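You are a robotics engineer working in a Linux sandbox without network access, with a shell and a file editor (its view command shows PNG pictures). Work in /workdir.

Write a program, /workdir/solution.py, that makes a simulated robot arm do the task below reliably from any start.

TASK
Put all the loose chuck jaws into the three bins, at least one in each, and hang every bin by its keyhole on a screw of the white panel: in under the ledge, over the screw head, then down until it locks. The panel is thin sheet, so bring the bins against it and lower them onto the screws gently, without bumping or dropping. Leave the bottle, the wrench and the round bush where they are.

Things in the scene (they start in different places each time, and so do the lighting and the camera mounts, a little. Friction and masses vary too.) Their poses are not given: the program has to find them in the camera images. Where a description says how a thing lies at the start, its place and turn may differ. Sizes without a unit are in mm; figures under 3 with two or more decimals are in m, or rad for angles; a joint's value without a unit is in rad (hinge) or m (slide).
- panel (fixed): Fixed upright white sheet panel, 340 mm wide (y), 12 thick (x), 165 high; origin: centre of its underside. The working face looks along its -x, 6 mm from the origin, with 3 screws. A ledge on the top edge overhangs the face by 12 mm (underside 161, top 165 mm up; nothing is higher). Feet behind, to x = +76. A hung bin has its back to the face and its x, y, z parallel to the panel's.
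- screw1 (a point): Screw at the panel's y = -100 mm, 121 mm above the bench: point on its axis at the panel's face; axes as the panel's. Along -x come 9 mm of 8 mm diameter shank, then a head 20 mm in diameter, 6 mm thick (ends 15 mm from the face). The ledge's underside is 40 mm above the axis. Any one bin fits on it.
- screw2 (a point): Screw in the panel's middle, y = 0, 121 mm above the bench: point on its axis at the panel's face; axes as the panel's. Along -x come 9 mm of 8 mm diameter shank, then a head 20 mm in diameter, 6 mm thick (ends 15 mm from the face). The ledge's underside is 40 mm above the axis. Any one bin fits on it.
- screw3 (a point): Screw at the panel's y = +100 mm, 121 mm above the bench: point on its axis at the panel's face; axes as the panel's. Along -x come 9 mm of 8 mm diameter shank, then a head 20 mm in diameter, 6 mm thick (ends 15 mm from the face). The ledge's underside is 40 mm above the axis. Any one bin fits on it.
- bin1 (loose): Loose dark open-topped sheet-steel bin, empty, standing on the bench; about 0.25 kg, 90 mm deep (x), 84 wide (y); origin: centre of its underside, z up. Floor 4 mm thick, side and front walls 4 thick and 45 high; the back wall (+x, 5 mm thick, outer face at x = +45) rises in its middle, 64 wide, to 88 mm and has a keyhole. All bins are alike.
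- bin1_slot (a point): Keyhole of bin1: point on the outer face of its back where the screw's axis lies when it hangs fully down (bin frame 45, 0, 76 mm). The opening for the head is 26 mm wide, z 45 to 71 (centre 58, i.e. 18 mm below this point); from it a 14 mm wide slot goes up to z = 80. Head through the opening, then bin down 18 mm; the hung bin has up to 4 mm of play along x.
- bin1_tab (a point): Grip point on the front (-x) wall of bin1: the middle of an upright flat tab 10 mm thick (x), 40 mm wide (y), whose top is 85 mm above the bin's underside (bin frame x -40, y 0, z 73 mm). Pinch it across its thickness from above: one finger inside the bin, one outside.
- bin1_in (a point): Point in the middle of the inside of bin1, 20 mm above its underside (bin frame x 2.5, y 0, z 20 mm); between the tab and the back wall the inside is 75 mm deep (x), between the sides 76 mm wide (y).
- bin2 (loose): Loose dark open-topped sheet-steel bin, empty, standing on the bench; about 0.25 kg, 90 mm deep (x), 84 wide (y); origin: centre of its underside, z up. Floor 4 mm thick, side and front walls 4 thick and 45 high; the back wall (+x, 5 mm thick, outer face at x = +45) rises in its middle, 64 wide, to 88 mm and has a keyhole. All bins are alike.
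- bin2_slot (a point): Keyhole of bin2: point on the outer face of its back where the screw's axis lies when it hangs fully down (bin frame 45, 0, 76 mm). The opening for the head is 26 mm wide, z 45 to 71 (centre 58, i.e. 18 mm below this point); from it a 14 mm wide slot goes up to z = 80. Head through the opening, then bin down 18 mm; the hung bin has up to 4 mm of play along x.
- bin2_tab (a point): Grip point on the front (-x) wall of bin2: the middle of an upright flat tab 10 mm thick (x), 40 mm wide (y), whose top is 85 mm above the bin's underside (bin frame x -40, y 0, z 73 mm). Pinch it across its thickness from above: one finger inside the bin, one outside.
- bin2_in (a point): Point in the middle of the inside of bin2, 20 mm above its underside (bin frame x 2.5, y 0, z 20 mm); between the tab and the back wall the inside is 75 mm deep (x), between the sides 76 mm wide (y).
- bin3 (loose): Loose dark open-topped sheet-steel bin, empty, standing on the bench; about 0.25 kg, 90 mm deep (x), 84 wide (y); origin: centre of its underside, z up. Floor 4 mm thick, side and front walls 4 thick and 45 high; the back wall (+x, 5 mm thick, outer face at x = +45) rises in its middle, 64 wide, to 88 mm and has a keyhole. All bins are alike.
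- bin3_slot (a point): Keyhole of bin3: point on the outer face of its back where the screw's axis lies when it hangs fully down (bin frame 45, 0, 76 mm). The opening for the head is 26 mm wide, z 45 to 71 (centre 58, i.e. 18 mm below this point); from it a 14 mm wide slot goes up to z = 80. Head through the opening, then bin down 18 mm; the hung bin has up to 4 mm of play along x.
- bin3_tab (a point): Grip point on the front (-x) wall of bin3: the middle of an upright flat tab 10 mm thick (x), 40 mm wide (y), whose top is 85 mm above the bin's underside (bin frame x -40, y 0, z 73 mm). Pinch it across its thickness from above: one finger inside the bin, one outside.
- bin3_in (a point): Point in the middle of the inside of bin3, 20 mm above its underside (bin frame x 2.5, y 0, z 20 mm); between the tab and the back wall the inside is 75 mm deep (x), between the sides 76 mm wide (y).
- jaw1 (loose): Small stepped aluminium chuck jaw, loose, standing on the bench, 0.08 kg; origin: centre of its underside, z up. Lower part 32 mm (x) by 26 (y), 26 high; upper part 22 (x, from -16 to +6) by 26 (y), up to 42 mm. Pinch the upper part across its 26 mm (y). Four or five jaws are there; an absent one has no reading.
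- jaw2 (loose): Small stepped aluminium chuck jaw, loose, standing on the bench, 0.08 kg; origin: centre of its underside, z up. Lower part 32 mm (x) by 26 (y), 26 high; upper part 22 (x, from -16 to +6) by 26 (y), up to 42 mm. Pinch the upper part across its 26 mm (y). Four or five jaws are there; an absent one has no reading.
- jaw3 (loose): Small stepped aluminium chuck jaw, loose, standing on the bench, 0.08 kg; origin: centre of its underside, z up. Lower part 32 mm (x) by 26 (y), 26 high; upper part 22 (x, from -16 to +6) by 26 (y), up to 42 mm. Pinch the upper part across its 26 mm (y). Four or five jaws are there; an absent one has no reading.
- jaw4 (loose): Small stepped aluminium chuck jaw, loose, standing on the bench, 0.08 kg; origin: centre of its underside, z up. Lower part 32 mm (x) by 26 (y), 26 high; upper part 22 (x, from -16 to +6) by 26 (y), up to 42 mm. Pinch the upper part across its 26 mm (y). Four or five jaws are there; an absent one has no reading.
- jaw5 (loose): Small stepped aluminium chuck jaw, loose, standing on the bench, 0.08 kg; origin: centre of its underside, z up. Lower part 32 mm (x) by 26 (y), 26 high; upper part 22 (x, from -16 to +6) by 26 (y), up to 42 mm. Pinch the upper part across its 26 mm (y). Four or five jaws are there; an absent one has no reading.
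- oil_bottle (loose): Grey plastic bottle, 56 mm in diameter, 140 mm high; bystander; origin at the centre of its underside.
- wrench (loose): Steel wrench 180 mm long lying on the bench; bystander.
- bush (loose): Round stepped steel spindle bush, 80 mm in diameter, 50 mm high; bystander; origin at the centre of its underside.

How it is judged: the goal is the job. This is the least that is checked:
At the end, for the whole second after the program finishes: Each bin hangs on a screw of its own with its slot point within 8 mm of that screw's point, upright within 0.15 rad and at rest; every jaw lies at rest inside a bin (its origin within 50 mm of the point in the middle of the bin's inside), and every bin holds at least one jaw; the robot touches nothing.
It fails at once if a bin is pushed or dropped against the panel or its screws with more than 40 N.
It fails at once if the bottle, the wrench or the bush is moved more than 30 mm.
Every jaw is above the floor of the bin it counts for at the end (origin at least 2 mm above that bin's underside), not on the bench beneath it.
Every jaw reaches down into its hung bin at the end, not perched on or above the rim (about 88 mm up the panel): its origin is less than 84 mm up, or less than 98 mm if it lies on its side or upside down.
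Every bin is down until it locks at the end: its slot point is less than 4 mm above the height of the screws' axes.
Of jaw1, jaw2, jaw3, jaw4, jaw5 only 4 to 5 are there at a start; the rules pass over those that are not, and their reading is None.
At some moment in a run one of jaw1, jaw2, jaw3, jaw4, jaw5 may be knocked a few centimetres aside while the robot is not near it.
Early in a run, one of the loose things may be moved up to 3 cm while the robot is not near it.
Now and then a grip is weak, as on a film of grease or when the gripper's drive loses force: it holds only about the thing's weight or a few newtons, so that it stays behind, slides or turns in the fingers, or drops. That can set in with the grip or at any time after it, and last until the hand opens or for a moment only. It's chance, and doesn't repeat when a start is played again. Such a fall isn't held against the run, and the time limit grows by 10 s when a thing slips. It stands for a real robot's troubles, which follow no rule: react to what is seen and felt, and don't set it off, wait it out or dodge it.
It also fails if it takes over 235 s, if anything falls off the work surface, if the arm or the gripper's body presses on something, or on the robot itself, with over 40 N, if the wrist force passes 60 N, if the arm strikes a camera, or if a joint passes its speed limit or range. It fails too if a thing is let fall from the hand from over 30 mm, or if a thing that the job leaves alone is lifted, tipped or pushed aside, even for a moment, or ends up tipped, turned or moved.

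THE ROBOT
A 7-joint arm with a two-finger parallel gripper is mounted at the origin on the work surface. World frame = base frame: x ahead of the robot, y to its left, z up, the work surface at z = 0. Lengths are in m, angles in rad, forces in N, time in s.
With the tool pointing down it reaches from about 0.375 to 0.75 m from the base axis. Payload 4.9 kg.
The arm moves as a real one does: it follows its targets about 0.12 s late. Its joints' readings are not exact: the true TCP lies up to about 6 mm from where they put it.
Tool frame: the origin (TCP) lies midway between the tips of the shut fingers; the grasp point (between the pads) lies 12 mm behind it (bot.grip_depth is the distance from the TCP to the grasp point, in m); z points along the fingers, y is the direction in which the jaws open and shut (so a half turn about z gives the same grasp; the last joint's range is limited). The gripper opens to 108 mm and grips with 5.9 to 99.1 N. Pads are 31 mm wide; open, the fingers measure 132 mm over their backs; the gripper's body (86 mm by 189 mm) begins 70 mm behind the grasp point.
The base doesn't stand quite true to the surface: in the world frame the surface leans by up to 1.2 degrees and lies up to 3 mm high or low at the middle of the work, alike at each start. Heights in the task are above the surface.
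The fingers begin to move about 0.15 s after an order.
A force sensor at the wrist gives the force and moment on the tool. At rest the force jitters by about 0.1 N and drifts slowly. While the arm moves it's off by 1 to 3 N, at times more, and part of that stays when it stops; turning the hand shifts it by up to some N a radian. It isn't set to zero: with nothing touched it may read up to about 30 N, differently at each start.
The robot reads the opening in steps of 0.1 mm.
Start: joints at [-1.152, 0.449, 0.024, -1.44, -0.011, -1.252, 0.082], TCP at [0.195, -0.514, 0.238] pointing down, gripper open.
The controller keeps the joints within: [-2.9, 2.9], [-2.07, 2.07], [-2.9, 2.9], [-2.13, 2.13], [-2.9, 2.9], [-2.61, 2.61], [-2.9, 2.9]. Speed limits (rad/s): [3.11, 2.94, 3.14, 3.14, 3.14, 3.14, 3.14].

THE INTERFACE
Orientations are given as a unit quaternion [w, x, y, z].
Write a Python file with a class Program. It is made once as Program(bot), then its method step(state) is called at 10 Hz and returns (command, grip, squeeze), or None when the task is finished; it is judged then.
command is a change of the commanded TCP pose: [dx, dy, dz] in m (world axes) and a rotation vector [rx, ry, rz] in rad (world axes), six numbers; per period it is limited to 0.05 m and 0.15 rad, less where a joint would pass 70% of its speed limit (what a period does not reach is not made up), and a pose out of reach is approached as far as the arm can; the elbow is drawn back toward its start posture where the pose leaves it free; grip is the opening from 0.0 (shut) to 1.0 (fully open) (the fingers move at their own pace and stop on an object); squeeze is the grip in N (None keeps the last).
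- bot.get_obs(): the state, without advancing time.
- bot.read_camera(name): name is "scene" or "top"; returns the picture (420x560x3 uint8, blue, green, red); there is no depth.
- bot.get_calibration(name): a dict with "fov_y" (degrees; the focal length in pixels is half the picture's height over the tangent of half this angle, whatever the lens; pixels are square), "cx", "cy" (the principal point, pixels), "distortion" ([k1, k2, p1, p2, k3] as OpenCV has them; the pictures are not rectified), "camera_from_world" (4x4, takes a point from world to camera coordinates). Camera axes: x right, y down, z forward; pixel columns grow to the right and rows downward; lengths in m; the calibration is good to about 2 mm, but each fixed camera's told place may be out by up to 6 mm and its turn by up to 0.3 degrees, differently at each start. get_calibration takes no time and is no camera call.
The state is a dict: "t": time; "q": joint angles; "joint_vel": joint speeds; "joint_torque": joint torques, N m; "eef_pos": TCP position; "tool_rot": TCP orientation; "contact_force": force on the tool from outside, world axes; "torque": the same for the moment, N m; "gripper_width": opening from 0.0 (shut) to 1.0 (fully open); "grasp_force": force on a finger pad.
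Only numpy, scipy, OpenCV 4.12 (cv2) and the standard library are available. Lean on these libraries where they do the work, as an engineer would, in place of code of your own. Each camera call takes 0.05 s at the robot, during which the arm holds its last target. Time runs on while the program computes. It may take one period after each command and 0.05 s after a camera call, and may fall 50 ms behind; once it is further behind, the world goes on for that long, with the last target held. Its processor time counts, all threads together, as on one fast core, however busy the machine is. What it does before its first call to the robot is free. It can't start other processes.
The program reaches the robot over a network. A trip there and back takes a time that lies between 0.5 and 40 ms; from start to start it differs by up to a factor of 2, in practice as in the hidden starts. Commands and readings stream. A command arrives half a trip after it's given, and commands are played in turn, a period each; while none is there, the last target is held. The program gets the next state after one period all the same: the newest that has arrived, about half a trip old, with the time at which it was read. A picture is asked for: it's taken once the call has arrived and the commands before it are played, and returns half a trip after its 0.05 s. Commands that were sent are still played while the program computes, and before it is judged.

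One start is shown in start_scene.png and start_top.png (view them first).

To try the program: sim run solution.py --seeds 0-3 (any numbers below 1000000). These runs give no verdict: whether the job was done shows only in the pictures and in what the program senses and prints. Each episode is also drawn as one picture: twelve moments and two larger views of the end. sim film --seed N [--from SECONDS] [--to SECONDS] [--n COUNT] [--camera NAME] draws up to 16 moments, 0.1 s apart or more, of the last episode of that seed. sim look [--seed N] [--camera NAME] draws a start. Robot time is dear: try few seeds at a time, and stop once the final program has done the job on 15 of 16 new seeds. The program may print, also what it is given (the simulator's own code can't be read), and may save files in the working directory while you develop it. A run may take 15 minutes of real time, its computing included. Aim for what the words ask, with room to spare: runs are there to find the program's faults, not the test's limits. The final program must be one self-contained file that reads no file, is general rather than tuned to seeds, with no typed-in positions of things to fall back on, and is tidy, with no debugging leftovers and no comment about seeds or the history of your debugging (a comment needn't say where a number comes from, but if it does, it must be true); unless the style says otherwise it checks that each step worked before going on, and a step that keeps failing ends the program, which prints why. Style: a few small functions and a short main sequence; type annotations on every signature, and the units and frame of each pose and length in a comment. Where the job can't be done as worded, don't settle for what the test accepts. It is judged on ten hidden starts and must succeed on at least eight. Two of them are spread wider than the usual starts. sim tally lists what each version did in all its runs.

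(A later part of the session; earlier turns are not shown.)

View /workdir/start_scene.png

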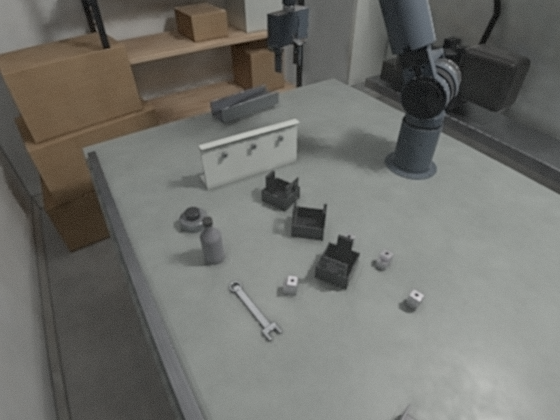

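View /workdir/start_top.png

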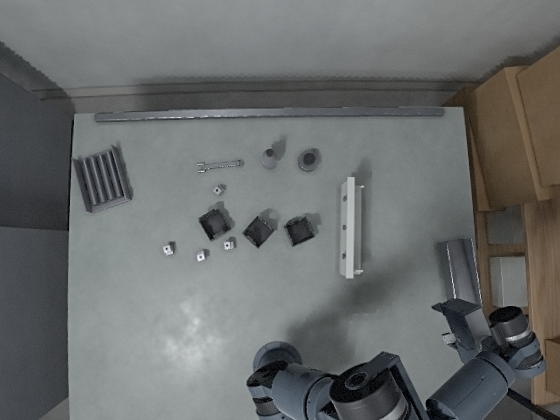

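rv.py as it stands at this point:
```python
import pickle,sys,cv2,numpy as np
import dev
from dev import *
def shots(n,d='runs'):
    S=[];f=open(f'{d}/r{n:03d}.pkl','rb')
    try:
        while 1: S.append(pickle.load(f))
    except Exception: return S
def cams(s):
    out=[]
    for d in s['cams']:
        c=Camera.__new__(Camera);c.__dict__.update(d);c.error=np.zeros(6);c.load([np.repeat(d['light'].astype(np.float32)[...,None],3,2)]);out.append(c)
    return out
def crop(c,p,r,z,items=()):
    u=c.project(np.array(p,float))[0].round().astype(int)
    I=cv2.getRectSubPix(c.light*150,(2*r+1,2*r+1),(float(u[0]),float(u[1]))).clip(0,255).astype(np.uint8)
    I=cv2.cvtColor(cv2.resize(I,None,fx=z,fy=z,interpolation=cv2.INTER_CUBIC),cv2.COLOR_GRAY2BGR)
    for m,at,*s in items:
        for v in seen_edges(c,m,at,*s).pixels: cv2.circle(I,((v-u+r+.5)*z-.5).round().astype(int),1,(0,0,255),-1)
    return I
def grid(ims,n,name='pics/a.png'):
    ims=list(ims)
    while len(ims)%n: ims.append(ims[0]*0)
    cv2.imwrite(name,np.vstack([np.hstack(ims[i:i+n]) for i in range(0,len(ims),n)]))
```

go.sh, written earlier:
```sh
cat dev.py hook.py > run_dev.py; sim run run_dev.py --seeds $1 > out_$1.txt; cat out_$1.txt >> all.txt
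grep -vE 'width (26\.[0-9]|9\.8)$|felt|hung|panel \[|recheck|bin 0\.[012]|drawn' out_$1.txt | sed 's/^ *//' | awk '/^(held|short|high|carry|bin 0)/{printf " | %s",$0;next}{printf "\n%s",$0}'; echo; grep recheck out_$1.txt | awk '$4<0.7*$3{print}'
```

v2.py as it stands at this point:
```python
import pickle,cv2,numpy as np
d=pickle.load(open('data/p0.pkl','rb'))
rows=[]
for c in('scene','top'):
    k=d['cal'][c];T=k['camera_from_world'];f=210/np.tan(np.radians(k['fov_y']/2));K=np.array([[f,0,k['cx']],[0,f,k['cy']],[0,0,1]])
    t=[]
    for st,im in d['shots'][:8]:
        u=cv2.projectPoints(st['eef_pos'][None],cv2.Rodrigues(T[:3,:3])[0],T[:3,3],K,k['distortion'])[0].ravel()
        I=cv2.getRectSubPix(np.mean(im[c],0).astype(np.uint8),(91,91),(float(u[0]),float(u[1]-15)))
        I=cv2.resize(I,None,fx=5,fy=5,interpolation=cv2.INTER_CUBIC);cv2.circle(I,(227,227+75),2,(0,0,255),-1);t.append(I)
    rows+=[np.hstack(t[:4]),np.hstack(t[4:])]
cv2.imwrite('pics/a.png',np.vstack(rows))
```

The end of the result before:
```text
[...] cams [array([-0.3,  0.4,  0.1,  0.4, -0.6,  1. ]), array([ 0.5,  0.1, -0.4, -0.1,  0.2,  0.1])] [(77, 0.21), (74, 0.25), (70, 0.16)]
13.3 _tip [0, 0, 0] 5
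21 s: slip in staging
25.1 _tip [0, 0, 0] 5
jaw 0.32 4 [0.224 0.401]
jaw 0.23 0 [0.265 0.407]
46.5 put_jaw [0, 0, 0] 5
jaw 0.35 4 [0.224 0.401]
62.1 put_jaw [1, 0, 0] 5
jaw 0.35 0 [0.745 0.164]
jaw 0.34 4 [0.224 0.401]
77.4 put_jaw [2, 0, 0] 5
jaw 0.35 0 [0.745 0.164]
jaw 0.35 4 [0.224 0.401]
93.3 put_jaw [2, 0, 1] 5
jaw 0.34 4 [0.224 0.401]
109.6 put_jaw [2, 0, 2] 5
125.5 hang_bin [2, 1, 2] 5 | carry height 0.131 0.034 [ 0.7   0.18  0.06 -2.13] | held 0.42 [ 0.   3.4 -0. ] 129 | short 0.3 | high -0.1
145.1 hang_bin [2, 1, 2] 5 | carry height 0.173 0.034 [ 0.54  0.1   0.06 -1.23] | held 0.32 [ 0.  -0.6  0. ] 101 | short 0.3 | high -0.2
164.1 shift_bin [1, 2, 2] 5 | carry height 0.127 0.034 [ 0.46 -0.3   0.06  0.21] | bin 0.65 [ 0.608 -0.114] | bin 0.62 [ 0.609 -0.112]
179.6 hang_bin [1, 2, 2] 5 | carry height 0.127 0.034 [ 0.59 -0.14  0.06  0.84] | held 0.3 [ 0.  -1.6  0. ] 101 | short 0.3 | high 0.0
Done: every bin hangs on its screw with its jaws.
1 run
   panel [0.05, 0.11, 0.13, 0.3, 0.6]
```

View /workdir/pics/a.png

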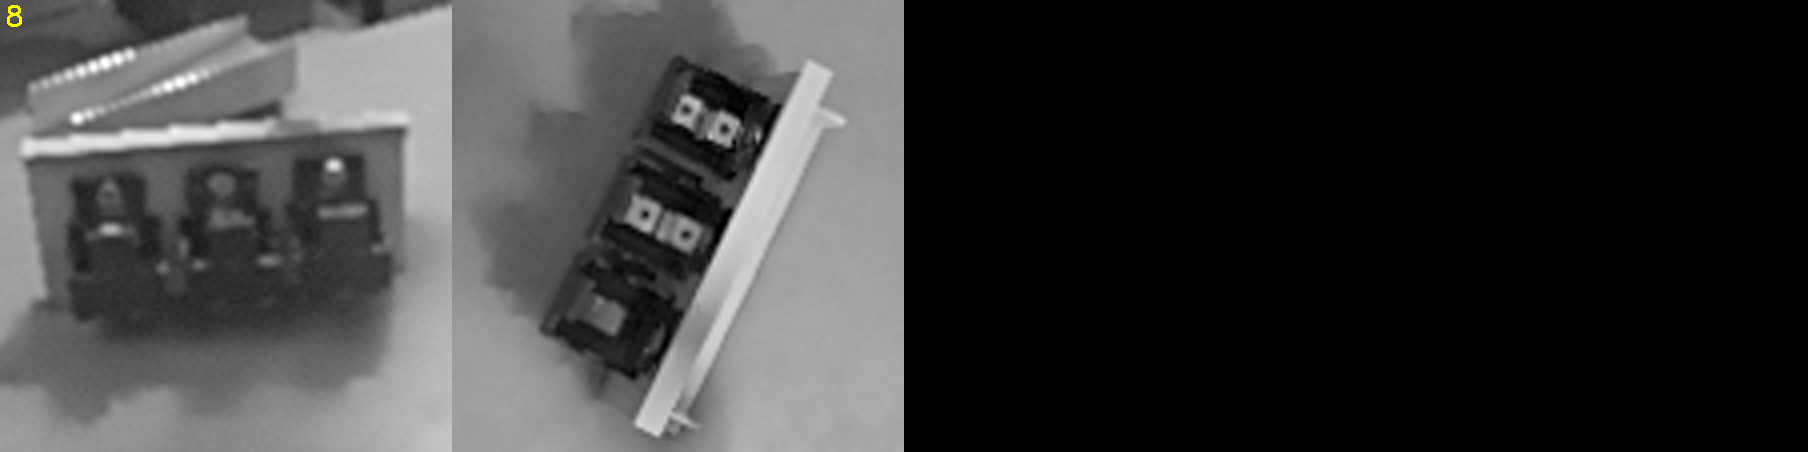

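```bash
cd /workdir; export OMP_NUM_THREADS=1 OPENBLAS_NUM_THREADS=1; grep -v '#D$' dev.py > solution.py; python3 -c "
import solution,ast
t=ast.parse(open('solution.py').read())
for f in ast.walk(t):
    if isinstance(f,ast.FunctionDef):
        if f.returns is None or any(a.annotation is None and a.arg!='self' for a in f.args.args): print(f.name)
"; awk 'length>100' solution.py; wc -l solution.py; python3 -m pyflakes solution.py; grep -n 'print\|seed' solution.py; sim run solution.py --seeds 100-103
```

```text
            raise Setback(f"the {what} is not held as it should be (opening {self.width / MM:.1f} mm)")
1285 solution.py
1260:            print(f"{arm.state['t']:.0f} s: {setback}")
1282:            print("Done: every bin hangs on its screw with its jaws.")
1284:            print(f"Stopped: {reason}")
seed 100: ran (134.92 s, 14.0 s of it while the program computed)
  peaks (forces smoothed over 0.04 s; joint_speed as a share of its limit): {'wrist_N': 29.33, 'joint_speed': 0.37}
  printed:
    Done: every bin hangs on its screw with its jaws.
seed 101: ran (174.56 s, 20.26 s of it while the program computed)
  peaks (forces smoothed over 0.04 s; joint_speed as a share of its limit): {'wrist_N': 29.53, 'joint_speed': 0.44}
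  printed:
    63 s: the bin stands the other way round
    92 s: the jaw is not held as it should be (opening 13.7 mm)
    Done: every bin hangs on its screw with its jaws.
seed 102: ran (144.13 s, 12.03 s of it while the program computed)
  peaks (forces smoothed over 0.04 s; joint_speed as a share of its limit): {'wrist_N': 7.02, 'joint_speed': 0.43}
  printed:
    Done: every bin hangs on its screw with its jaws.
seed 103: ran (173.33 s, 17.57 s of it while the program computed)
  peaks (forces smoothed over 0.04 s; joint_speed as a share of its limit): {'wrist_N': 11.75, 'joint_speed': 0.44}
  printed:
    Done: every bin hangs on its screw with its jaws.
seed 100 drawn, picture: /workdir/pics/film_48_100.png
seed 101 drawn, picture: /workdir/pics/film_48_101.png
seed 102 drawn, picture: /workdir/pics/film_48_102.png
seed 103 drawn, picture: /workdir/pics/film_48_103.png
4 run
```

View /workdir/pics/film_48_100.png

View /workdir/pics/film_48_101.png

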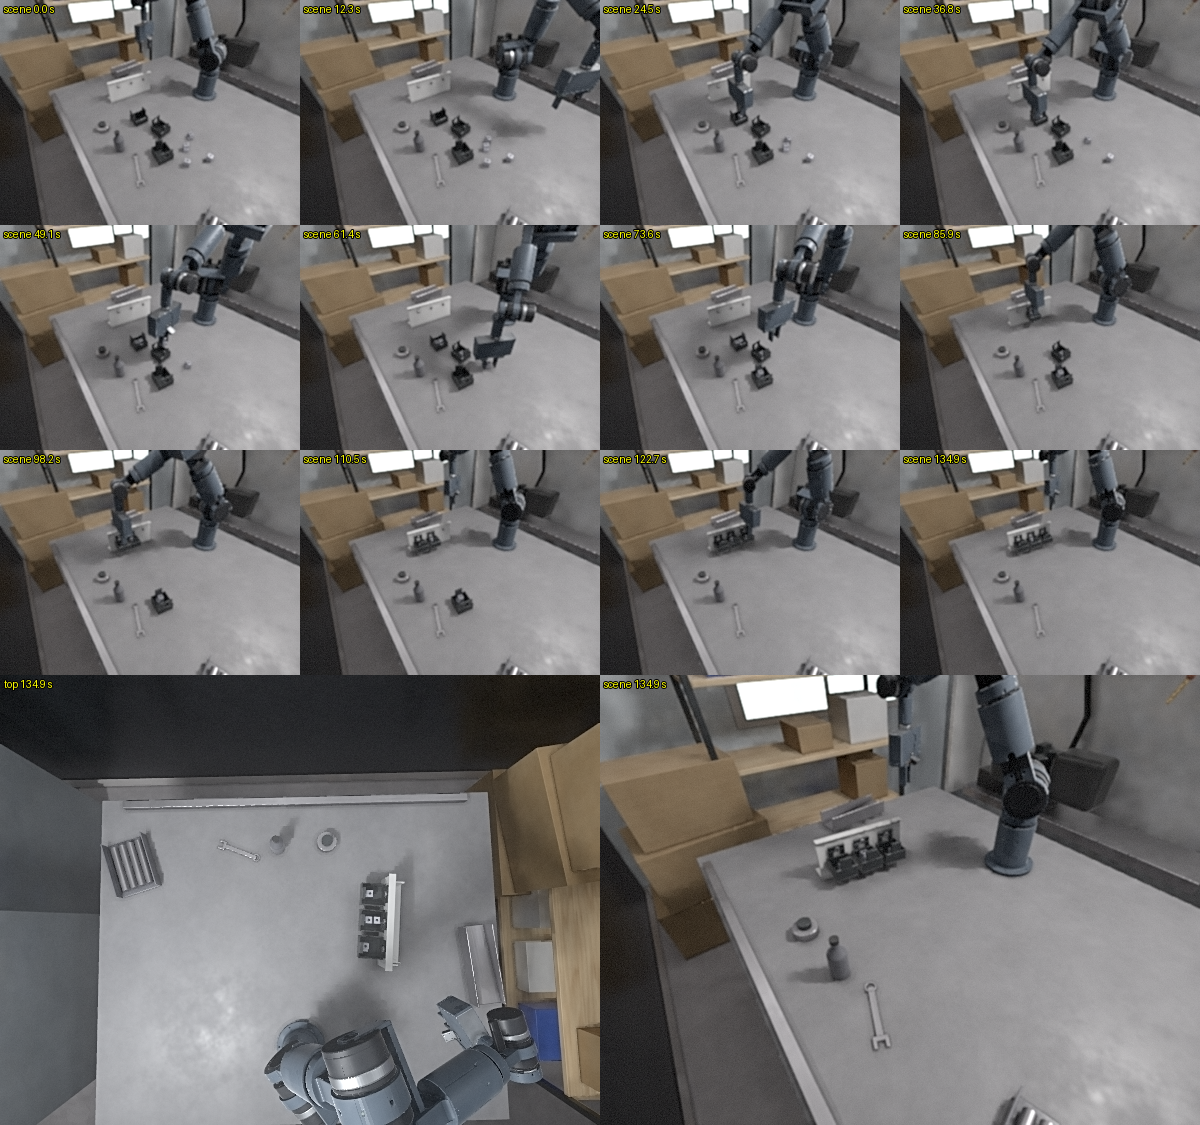

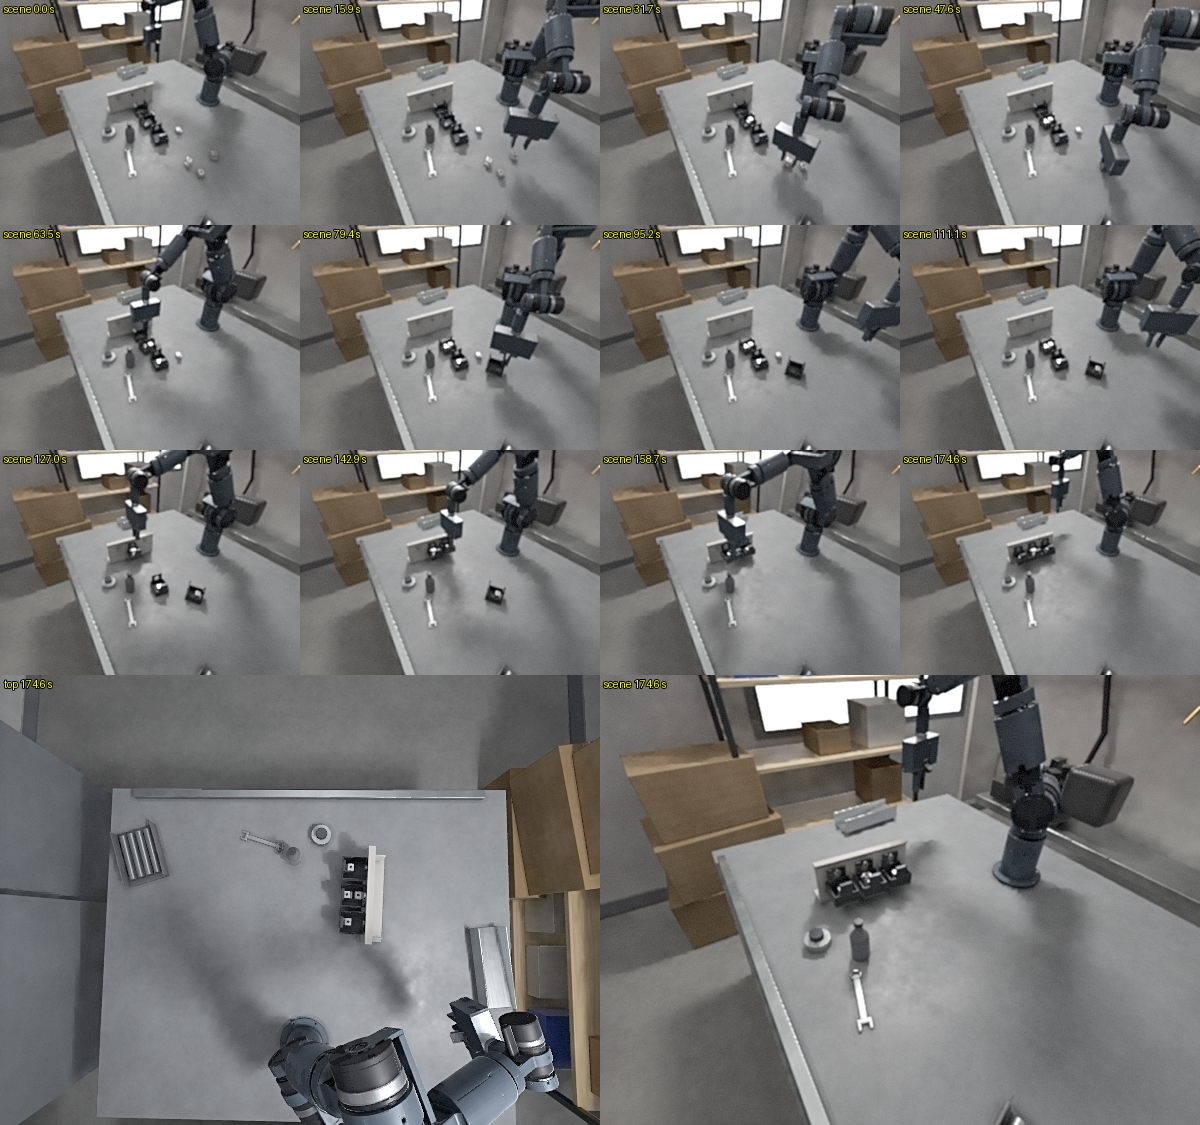

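```bash
cd /workdir; export OMP_NUM_THREADS=1 OPENBLAS_NUM_THREADS=1; sh go.sh 100; grep felt out_100.txt; cat > pk.py <<'E'
from rv import *
for n in map(int,sys.argv[1:]):
    L=shots(n,'logs');F=np.array([l[0]['contact_force'] for l in L])
    from scipy.ndimage import median_filter
    d=norm(F-median_filter(F,(31,1)),axis=1);last=-99
    for i in np.flatnonzero((d>8)&(d>=np.roll(d,1))&(d>=np.roll(d,-1))):
        print(n,round(L[i][0]['t'],1),round(d[i],1),(F[i]-F[i-10]).round(0),L[i][2][:3,3].round(4),round(L[i][0]['gripper_width']*108,1))
E
python3 pk.py 18 17 9 8 7 6 5 4
```

View /workdir/pics/film_48_102.png

View /workdir/pics/film_48_103.png

```text

seed 100: ran (144.07 s, 15.19 s of it while the program computed)
peaks (forces smoothed over 0.04 s; joint_speed as a share of its limit): {'wrist_N': 7.49, 'joint_speed': 0.42}
printed:
file runs/r018.pkl | bin 0.68 [ 0.579 -0.054] | bin 0.58 [0.629 0.244] | bin 0.54 [0.526 0.102]
bottle [(0.84, 0.785, 0.075), (0.84, 0.785, 0.075), (0.31, 0.4, -0.275), (0.31, 0.4, -0.275)]
cams [array([ 0.4, -0.7, -1. ,  0.7,  0.1,  0.8]), array([ 1.2,  0.4,  0.2, -0.4,  1.3, -0.1])] [(75, 0.22), (67, 0.16), (67, 0.19)]
13.6 put_jaw [0, 0, 0] 4
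28.9 put_jaw [1, 0, 0] 4
43.9 put_jaw [2, 0, 0] 4
width 32.2
57.5 put_jaw [2, 1, 0] 4
72.5 hang_bin [2, 1, 1] 4 | carry height 0.127 0.034 [ 0.54 -0.09  0.06  1.65] | held 0.51 [ 0.  -1.2  0. ] 144 | short -1.6 | high 2.0
90.9 hang_bin [2, 1, 1] 4 | carry height 0.127 0.034 [ 0.54  0.27  0.06 -0.15]
96 s: the bin is not held as it should be (opening 0.6 mm)
100.6 hang_bin [2, 1, 1] 4 | carry height 0.127 0.034 [ 0.54  0.27  0.06 -0.15] | held 0.21 [ 0.  -2.1 -1.1] 99 | short -1.8 | high -1.9
120.2 hang_bin [2, 1, 1] 4 | carry height 0.127 0.034 [0.65 0.31 0.06 2.64] | held 0.37 [0.  1.9 0. ] 117 | short -1.3 | high -0.0
Done: every bin hangs on its screw with its jaws.
1 run
       felt [0.1, 0.1, 0.2, 0.1, 0.4, 3.6] 6.1 22.6 max before 0.5
       felt [0.3, 0.4, 0.4, 0.3, 1.4, 4.0] 6.3 16.0 max before 0.5
       felt [-0.2, 0.0, -0.0, -0.1, 2.1, 5.2] 5.1 22.9 max before 0.2
       felt [0.2, -0.1, 0.3, 0.1, 2.1, 4.6] 7.0 19.9 max before 0.4
       felt [0.1, 0.2, 0.2, 0.2, 2.3, 5.6] 7.3 22.4 max before 0.3
       felt [0.1, 0.2, 0.4, -0.2, 1.6, 5.4] 8.7 18.0 max before 0.4
17 174.6 16.9 [-2.  3. 20.] [ 0.5781 -0.0858  0.0656] 9.8
9 95.0 10.2 [-2.  0. 10.] [0.6092 0.2303 0.065 ] 9.8
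9 126.5 17.7 [-4.  4. 19.] [ 0.4575 -0.0977  0.0723] 9.8
9 170.6 8.3 [-1.  1.  8.] [ 0.4655 -0.1134  0.1182] 9.8
9 170.8 8.2 [-0.  1.  8.] [ 0.4655 -0.1134  0.1178] 9.8
9 172.4 9.3 [-2.  2.  9.] [ 0.4676 -0.1128  0.1183] 9.8
9 190.1 19.7 [-4.  2. 22.] [0.5839 0.2066 0.0656] 9.8
8 94.7 18.2 [-3.  4. 19.] [ 0.5113 -0.1225  0.0724] 9.8
5 18.9 23.7 [-3.  2. 24.] [0.5544 0.132  0.0262] 26.0
5 71.4 14.8 [-2.  2. 15.] [0.4346 0.0794 0.0658] 9.8
5 139.5 22.1 [-3.  4. 24.] [0.4745 0.0678 0.0659] 9.8
4 49.3 17.1 [-1.  1. 18.] [ 0.4421 -0.0029  0.0689] 4.7
4 72.8 12.4 [-3.  1. 12.] [0.6093 0.0179 0.0651] 4.7
4 88.4 23.4 [-3.  1. 23.] [0.3813 0.2238 0.0654] 9.8
```

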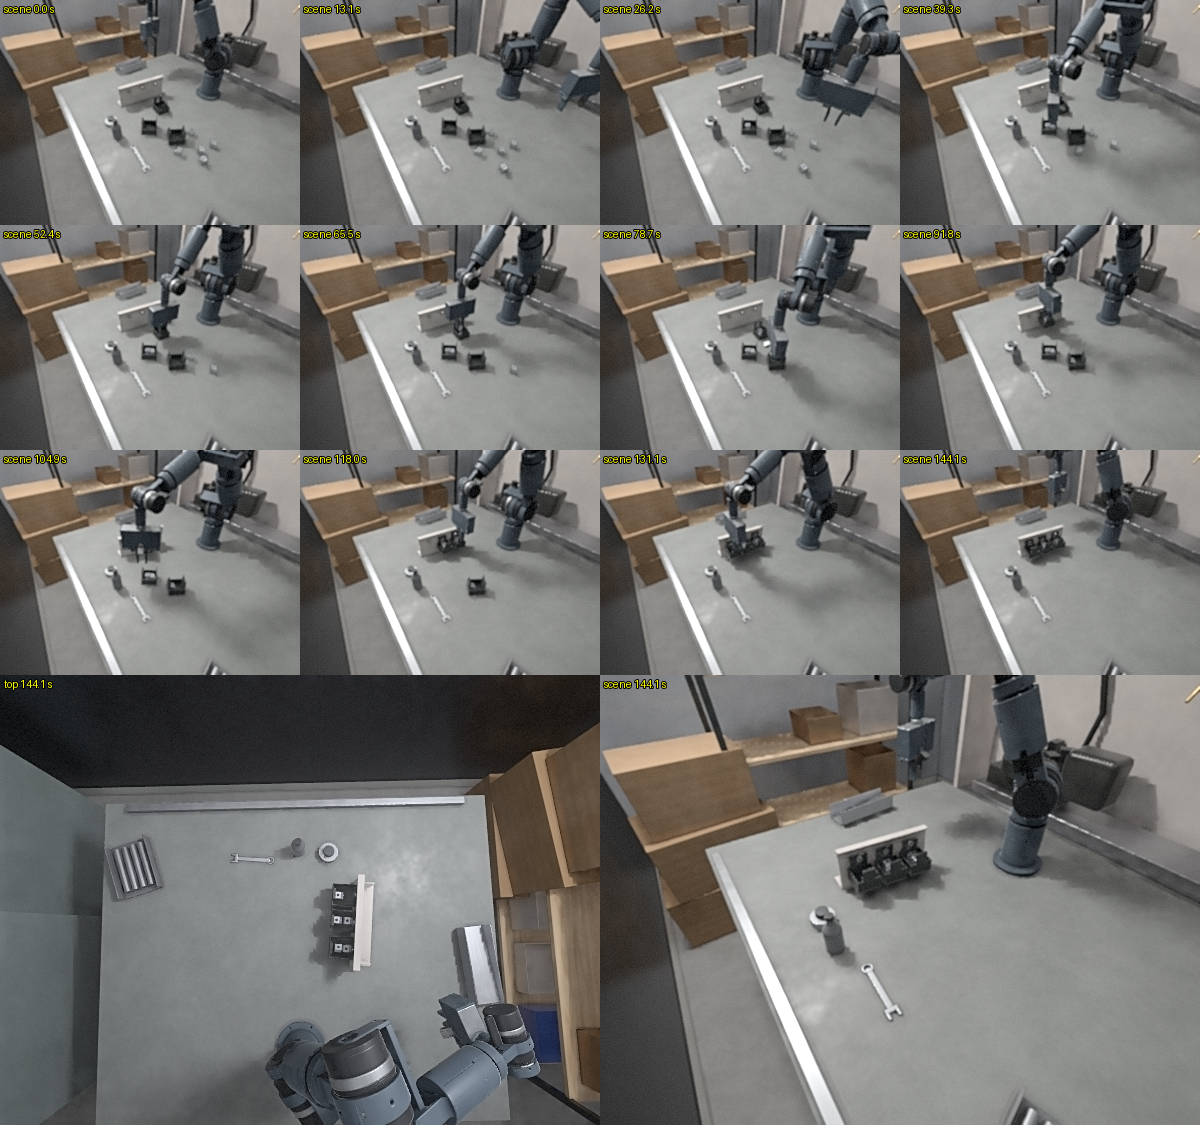

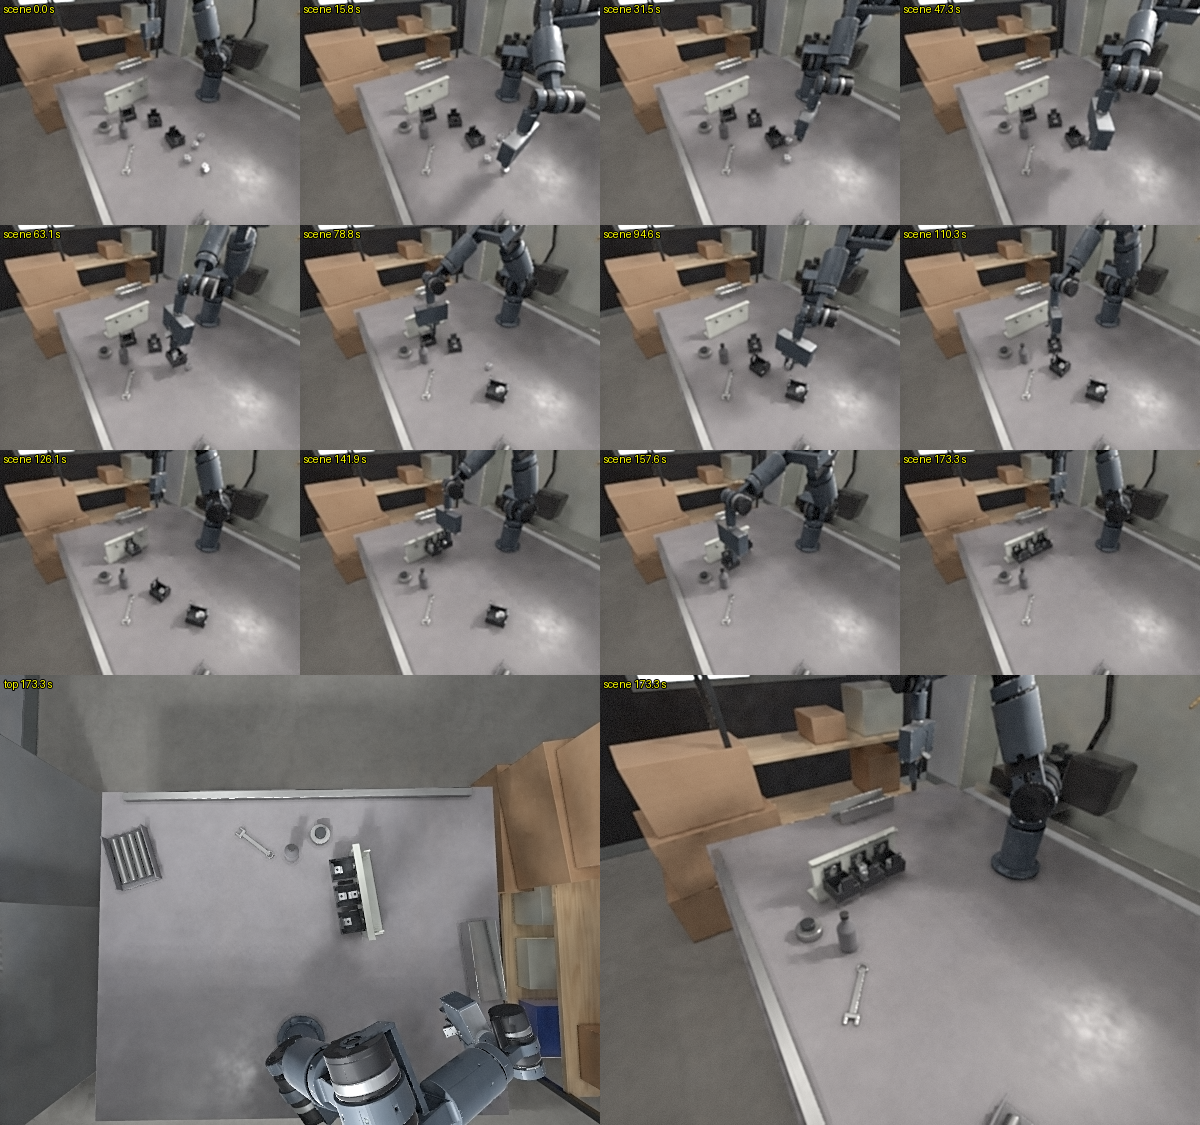

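```bash
cd /workdir; export OMP_NUM_THREADS=1 OPENBLAS_NUM_THREADS=1; sed -i 's/is not held as it should be (opening/is not held properly (opening/' dev.py; grep -v '#D$' dev.py > solution.py; awk 'length>100' solution.py; python3 - <<'E'
import re,collections
s=open('solution.py').read()
c=collections.Counter(re.findall(r'\w+',s))
print([n for n in set(re.findall(r'^\s*(?:def |class )(\w+)',s,re.M)+re.findall(r'^([A-Z_]+) =',s,re.M)) if c[n]<2])
E
cat > ends.py <<'E'
import sys,glob,cv2,numpy as np,os
rows=[]
for s in sys.argv[1:]:
    I=cv2.imread(max(glob.glob(f'pics/film_*_{s}.png'),key=os.path.getmtime))
    st=cv2.resize(I[60:225,40:260],(480,360),interpolation=cv2.INTER_CUBIC)
    a=cv2.resize(I[780:1080,90:490],(600,450),interpolation=cv2.INTER_CUBIC);b=cv2.resize(I[790:1090,680:1080],(600,450),interpolation=cv2.INTER_CUBIC)
    r=np.hstack([cv2.resize(st,(600,450)),a,b]);cv2.putText(r,s,(5,30),0,1,(0,255,255),2);rows.append(r)
cv2.imwrite('pics/a.png',np.vstack(rows))
E
sim run solution.py --seeds 104-107; python3 ends.py 104 105 106 107
```

View /workdir/pics/a.png

```text
['Program']
seed 104: ran (159.89 s, 16.42 s of it while the program computed)
  peaks (forces smoothed over 0.04 s; joint_speed as a share of its limit): {'wrist_N': 19.52, 'joint_speed': 0.41}
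  printed:
    47 s: the jaw is not held properly (opening 17.0 mm)
    Done: every bin hangs on its screw with its jaws.
seed 105: ran (153.69 s, 16.18 s of it while the program computed)
  peaks (forces smoothed over 0.04 s; joint_speed as a share of its limit): {'wrist_N': 15.96, 'joint_speed': 0.43}
  printed:
    Done: every bin hangs on its screw with its jaws.
seed 106: ran (154.52 s, 15.68 s of it while the program computed)
  peaks (forces smoothed over 0.04 s; joint_speed as a share of its limit): {'wrist_N': 7.23, 'joint_speed': 0.39}
  printed:
    110 s: the bin is not held properly (opening 4.4 mm)
    Done: every bin hangs on its screw with its jaws.
seed 107: ran (219.24 s, 16.68 s of it while the program computed)
  peaks (forces smoothed over 0.04 s; joint_speed as a share of its limit): {'wrist_N': 17.9, 'joint_speed': 0.45}
  printed:
    44 s: the jaw seems to have moved
    99 s: the jaw is not held properly (opening 14.7 mm)
    179 s: the bin is not held properly (opening 0.5 mm)
    186 s: the bin is not held properly (opening 0.5 mm)
    193 s: the bin is not held properly (opening 0.5 mm)
    200 s: the bin is not held properly (opening 0.5 mm)
    208 s: the bin is not held properly (opening 0.5 mm)
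    215 s: the bin is not held properly (opening 0.5 mm)
    Stopped: six tries in a row have brought no progress
seed 104 drawn, picture: /workdir/pics/film_53_104.png
seed 105 drawn, picture: /workdir/pics/film_53_105.png
seed 106 drawn, picture: /workdir/pics/film_53_106.png
seed 107 drawn, picture: /workdir/pics/film_53_107.png
4 run
```

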